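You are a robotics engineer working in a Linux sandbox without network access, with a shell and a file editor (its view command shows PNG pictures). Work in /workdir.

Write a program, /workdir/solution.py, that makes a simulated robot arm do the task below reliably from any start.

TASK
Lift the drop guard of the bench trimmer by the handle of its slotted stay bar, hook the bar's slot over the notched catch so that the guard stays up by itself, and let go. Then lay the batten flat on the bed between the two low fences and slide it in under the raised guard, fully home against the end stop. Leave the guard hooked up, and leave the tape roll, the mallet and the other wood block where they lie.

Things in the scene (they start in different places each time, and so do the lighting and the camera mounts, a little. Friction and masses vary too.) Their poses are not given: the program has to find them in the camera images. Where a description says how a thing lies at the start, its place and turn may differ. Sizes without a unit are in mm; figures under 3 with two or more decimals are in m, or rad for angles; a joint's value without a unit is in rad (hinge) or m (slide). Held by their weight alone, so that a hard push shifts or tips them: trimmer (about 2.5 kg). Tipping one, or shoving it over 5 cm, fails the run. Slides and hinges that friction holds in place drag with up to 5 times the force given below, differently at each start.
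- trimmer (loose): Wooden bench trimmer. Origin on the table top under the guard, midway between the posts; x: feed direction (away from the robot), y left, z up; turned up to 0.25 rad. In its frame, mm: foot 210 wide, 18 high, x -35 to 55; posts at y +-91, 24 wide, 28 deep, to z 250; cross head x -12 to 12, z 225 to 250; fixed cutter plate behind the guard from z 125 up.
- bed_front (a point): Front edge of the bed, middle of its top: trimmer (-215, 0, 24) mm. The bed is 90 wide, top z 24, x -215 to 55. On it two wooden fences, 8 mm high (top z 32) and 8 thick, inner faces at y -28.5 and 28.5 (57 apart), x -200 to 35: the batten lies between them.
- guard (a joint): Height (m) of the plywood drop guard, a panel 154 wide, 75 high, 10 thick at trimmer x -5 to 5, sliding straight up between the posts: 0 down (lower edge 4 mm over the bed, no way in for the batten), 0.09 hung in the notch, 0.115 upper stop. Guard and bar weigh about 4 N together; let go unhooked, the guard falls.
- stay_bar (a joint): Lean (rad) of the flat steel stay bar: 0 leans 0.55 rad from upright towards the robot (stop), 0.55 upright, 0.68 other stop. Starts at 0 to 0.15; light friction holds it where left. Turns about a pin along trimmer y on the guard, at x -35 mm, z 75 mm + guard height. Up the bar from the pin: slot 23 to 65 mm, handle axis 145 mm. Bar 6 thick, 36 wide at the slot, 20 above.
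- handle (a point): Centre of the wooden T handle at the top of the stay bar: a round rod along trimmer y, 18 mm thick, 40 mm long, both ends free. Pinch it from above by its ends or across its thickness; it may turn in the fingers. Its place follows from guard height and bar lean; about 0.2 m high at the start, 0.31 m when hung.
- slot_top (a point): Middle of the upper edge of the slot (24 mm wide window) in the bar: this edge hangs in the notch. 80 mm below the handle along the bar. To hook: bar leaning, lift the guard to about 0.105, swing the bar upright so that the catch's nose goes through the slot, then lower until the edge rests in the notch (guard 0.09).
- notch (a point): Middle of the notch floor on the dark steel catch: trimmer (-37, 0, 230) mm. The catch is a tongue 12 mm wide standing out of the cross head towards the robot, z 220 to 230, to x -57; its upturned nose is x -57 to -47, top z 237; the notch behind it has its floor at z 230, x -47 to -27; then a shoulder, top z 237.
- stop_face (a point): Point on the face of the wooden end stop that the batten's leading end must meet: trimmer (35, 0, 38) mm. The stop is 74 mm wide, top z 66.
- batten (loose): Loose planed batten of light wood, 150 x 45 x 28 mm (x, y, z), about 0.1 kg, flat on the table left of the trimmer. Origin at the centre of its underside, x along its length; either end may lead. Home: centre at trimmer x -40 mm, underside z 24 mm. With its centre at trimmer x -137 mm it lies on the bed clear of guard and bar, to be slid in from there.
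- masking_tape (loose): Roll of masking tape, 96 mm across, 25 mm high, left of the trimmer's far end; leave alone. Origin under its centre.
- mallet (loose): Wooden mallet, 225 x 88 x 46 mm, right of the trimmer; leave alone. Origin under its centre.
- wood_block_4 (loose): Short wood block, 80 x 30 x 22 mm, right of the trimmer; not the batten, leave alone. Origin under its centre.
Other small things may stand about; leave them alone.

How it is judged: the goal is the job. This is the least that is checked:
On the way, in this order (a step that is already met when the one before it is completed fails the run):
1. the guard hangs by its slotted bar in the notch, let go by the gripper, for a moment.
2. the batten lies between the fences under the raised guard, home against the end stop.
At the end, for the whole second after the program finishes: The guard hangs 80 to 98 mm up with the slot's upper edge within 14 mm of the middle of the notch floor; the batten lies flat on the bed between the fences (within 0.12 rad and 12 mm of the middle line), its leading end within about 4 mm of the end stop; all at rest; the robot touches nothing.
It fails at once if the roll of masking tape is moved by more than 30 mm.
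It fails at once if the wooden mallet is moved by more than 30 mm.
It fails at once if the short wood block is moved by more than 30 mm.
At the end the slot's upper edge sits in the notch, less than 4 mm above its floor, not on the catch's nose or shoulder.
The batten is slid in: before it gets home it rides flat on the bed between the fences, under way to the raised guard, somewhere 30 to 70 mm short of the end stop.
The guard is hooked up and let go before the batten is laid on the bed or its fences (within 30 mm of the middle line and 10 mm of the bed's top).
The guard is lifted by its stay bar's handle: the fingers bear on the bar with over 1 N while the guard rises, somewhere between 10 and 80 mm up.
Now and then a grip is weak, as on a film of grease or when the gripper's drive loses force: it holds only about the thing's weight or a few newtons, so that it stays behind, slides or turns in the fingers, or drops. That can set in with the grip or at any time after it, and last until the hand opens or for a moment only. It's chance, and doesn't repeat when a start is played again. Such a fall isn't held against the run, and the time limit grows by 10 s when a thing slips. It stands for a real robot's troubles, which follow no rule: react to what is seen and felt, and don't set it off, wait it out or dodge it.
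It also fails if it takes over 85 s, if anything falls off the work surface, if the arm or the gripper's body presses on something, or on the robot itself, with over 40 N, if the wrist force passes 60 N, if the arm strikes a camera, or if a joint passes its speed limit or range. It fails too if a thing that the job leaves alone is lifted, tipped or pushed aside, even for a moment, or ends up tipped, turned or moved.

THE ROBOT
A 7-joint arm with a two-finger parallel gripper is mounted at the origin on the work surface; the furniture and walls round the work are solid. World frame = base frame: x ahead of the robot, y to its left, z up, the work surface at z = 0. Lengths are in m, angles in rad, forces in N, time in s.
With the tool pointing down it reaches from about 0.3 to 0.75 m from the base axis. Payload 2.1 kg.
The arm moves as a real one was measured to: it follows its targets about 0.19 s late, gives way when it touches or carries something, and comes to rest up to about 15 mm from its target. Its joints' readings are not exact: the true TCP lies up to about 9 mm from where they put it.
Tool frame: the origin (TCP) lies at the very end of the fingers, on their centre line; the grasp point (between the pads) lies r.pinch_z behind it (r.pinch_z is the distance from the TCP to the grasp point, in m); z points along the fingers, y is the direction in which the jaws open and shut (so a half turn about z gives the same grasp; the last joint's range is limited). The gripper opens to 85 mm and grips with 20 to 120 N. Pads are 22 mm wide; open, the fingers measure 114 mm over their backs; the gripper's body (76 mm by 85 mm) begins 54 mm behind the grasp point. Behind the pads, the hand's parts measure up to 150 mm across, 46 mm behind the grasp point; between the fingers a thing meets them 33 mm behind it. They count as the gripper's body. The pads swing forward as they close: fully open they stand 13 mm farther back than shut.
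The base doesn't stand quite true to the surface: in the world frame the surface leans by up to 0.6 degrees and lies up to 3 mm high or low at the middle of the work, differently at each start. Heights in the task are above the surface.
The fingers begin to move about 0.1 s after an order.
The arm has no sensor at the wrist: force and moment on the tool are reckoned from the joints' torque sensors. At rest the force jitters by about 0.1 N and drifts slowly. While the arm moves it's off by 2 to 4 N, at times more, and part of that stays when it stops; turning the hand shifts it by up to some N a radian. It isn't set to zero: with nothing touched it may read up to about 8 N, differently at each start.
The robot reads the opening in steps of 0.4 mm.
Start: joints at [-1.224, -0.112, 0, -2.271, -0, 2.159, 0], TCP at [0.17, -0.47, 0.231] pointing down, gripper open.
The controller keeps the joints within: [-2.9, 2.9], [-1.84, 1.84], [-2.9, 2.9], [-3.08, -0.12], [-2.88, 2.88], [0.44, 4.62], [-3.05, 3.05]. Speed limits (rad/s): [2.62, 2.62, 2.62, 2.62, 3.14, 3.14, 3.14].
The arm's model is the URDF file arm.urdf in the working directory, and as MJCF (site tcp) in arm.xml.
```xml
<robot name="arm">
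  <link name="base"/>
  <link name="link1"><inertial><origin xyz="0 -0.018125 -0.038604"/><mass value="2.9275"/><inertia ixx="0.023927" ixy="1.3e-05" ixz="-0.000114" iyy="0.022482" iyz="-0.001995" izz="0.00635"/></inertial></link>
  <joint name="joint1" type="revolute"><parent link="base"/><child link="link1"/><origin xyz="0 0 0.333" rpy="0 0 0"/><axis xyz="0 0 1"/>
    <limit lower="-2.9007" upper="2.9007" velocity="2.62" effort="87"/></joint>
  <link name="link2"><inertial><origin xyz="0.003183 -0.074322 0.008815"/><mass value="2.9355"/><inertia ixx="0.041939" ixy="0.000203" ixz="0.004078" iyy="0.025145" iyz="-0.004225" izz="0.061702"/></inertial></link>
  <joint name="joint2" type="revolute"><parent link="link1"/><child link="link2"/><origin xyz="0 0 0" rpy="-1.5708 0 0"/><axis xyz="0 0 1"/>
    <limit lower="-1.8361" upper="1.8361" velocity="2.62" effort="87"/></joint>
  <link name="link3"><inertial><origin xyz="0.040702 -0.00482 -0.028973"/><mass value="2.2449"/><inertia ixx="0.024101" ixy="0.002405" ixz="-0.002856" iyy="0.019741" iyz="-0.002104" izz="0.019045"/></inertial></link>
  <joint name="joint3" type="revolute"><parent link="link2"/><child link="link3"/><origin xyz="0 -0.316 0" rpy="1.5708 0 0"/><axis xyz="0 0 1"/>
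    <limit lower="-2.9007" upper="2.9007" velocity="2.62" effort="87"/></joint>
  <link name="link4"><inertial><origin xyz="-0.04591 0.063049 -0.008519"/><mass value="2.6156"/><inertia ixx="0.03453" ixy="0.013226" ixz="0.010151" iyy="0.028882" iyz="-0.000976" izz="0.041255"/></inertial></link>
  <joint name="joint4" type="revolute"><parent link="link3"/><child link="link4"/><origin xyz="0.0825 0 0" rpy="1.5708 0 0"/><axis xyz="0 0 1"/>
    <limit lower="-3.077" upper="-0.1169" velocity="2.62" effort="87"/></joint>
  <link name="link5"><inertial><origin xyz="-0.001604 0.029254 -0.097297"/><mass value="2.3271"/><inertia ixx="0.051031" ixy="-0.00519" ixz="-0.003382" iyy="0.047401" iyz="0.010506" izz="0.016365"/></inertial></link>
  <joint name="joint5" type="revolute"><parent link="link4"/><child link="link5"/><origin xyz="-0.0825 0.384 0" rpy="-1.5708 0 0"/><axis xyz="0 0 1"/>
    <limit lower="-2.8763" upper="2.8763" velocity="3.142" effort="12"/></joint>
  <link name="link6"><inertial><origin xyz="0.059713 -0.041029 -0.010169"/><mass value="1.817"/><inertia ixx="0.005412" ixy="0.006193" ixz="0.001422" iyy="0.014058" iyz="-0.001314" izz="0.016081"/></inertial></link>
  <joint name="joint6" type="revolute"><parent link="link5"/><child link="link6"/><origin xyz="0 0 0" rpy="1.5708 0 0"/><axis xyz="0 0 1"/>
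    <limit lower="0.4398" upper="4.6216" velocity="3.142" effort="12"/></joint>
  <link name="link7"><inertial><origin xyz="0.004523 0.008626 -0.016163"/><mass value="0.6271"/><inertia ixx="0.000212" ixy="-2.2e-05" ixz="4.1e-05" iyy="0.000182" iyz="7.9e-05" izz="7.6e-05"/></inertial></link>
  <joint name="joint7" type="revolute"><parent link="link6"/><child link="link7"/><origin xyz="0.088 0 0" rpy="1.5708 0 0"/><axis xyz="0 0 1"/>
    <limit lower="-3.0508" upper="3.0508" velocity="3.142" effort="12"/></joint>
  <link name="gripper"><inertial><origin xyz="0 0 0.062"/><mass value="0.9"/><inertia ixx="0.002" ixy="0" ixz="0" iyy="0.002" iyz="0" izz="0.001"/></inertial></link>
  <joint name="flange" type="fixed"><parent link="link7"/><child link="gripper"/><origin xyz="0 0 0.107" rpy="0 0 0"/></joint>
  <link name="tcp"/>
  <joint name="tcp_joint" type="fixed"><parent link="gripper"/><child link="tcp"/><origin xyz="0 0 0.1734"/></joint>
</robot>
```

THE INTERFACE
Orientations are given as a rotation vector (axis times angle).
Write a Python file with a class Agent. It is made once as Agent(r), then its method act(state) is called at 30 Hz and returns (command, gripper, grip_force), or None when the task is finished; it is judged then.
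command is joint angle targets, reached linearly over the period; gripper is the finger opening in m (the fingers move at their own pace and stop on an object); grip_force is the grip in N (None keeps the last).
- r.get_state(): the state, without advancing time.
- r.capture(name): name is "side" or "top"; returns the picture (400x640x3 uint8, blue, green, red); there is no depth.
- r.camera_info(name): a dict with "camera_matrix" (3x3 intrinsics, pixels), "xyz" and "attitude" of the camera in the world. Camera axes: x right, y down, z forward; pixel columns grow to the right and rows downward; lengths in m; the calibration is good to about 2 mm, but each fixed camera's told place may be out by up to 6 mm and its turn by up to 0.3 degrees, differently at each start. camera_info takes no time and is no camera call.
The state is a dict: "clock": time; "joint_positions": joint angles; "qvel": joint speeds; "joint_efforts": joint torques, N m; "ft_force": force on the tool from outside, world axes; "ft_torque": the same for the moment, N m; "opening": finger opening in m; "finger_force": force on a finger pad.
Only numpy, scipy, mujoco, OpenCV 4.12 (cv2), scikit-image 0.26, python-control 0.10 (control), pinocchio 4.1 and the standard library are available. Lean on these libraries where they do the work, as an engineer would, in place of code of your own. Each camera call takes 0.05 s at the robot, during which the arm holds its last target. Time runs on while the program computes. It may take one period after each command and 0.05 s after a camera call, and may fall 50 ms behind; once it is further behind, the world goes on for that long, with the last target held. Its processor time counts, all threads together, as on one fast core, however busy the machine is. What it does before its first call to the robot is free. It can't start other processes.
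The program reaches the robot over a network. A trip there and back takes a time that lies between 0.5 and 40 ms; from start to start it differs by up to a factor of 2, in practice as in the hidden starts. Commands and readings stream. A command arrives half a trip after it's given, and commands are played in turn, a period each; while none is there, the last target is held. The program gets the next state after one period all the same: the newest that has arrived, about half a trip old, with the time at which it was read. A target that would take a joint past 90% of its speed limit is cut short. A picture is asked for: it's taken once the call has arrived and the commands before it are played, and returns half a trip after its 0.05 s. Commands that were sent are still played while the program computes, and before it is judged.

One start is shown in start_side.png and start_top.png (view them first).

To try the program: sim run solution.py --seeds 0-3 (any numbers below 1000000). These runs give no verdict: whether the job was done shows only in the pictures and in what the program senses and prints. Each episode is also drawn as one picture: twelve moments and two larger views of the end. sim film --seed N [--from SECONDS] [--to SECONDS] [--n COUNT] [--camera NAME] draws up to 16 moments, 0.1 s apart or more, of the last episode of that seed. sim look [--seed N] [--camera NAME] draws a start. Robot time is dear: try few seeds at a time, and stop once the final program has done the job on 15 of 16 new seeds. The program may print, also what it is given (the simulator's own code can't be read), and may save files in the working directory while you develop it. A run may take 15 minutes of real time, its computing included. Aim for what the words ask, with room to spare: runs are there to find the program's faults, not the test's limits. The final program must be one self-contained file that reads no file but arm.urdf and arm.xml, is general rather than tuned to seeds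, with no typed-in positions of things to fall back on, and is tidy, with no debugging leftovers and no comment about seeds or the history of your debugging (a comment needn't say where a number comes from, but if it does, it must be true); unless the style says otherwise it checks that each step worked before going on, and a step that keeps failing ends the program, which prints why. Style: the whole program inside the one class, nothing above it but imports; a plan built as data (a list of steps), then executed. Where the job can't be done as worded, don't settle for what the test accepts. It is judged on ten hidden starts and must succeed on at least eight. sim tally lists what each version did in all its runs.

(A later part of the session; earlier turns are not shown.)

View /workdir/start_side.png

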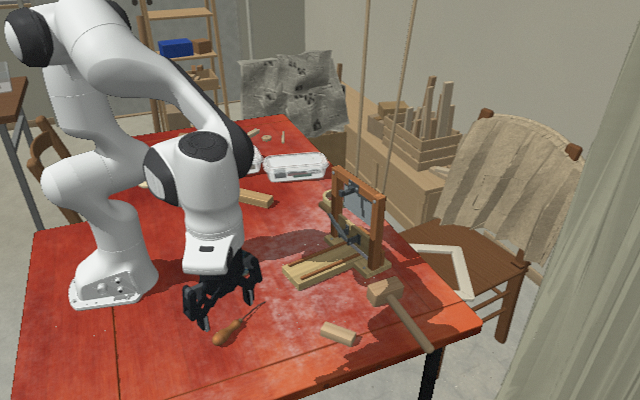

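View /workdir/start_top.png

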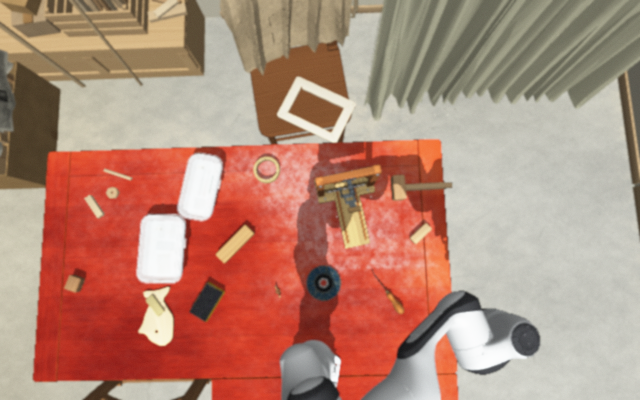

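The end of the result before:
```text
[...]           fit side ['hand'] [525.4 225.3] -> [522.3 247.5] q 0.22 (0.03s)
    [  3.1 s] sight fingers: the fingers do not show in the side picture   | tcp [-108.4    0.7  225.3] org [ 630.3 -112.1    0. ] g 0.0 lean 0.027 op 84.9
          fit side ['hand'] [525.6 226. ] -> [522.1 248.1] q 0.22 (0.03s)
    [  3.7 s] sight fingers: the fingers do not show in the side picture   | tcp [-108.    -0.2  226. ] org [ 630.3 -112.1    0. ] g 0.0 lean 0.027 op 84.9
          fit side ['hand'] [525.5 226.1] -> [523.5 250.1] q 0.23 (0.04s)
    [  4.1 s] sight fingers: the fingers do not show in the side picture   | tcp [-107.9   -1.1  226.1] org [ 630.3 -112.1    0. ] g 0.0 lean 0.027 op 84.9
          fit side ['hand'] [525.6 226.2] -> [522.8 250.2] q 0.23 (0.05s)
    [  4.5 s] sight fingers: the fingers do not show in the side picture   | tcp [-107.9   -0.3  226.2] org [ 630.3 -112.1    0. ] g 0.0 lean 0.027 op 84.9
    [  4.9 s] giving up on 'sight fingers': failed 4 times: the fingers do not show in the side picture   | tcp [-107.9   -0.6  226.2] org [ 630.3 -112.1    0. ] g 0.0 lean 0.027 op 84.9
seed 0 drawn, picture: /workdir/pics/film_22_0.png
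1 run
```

View /tmp/b.png

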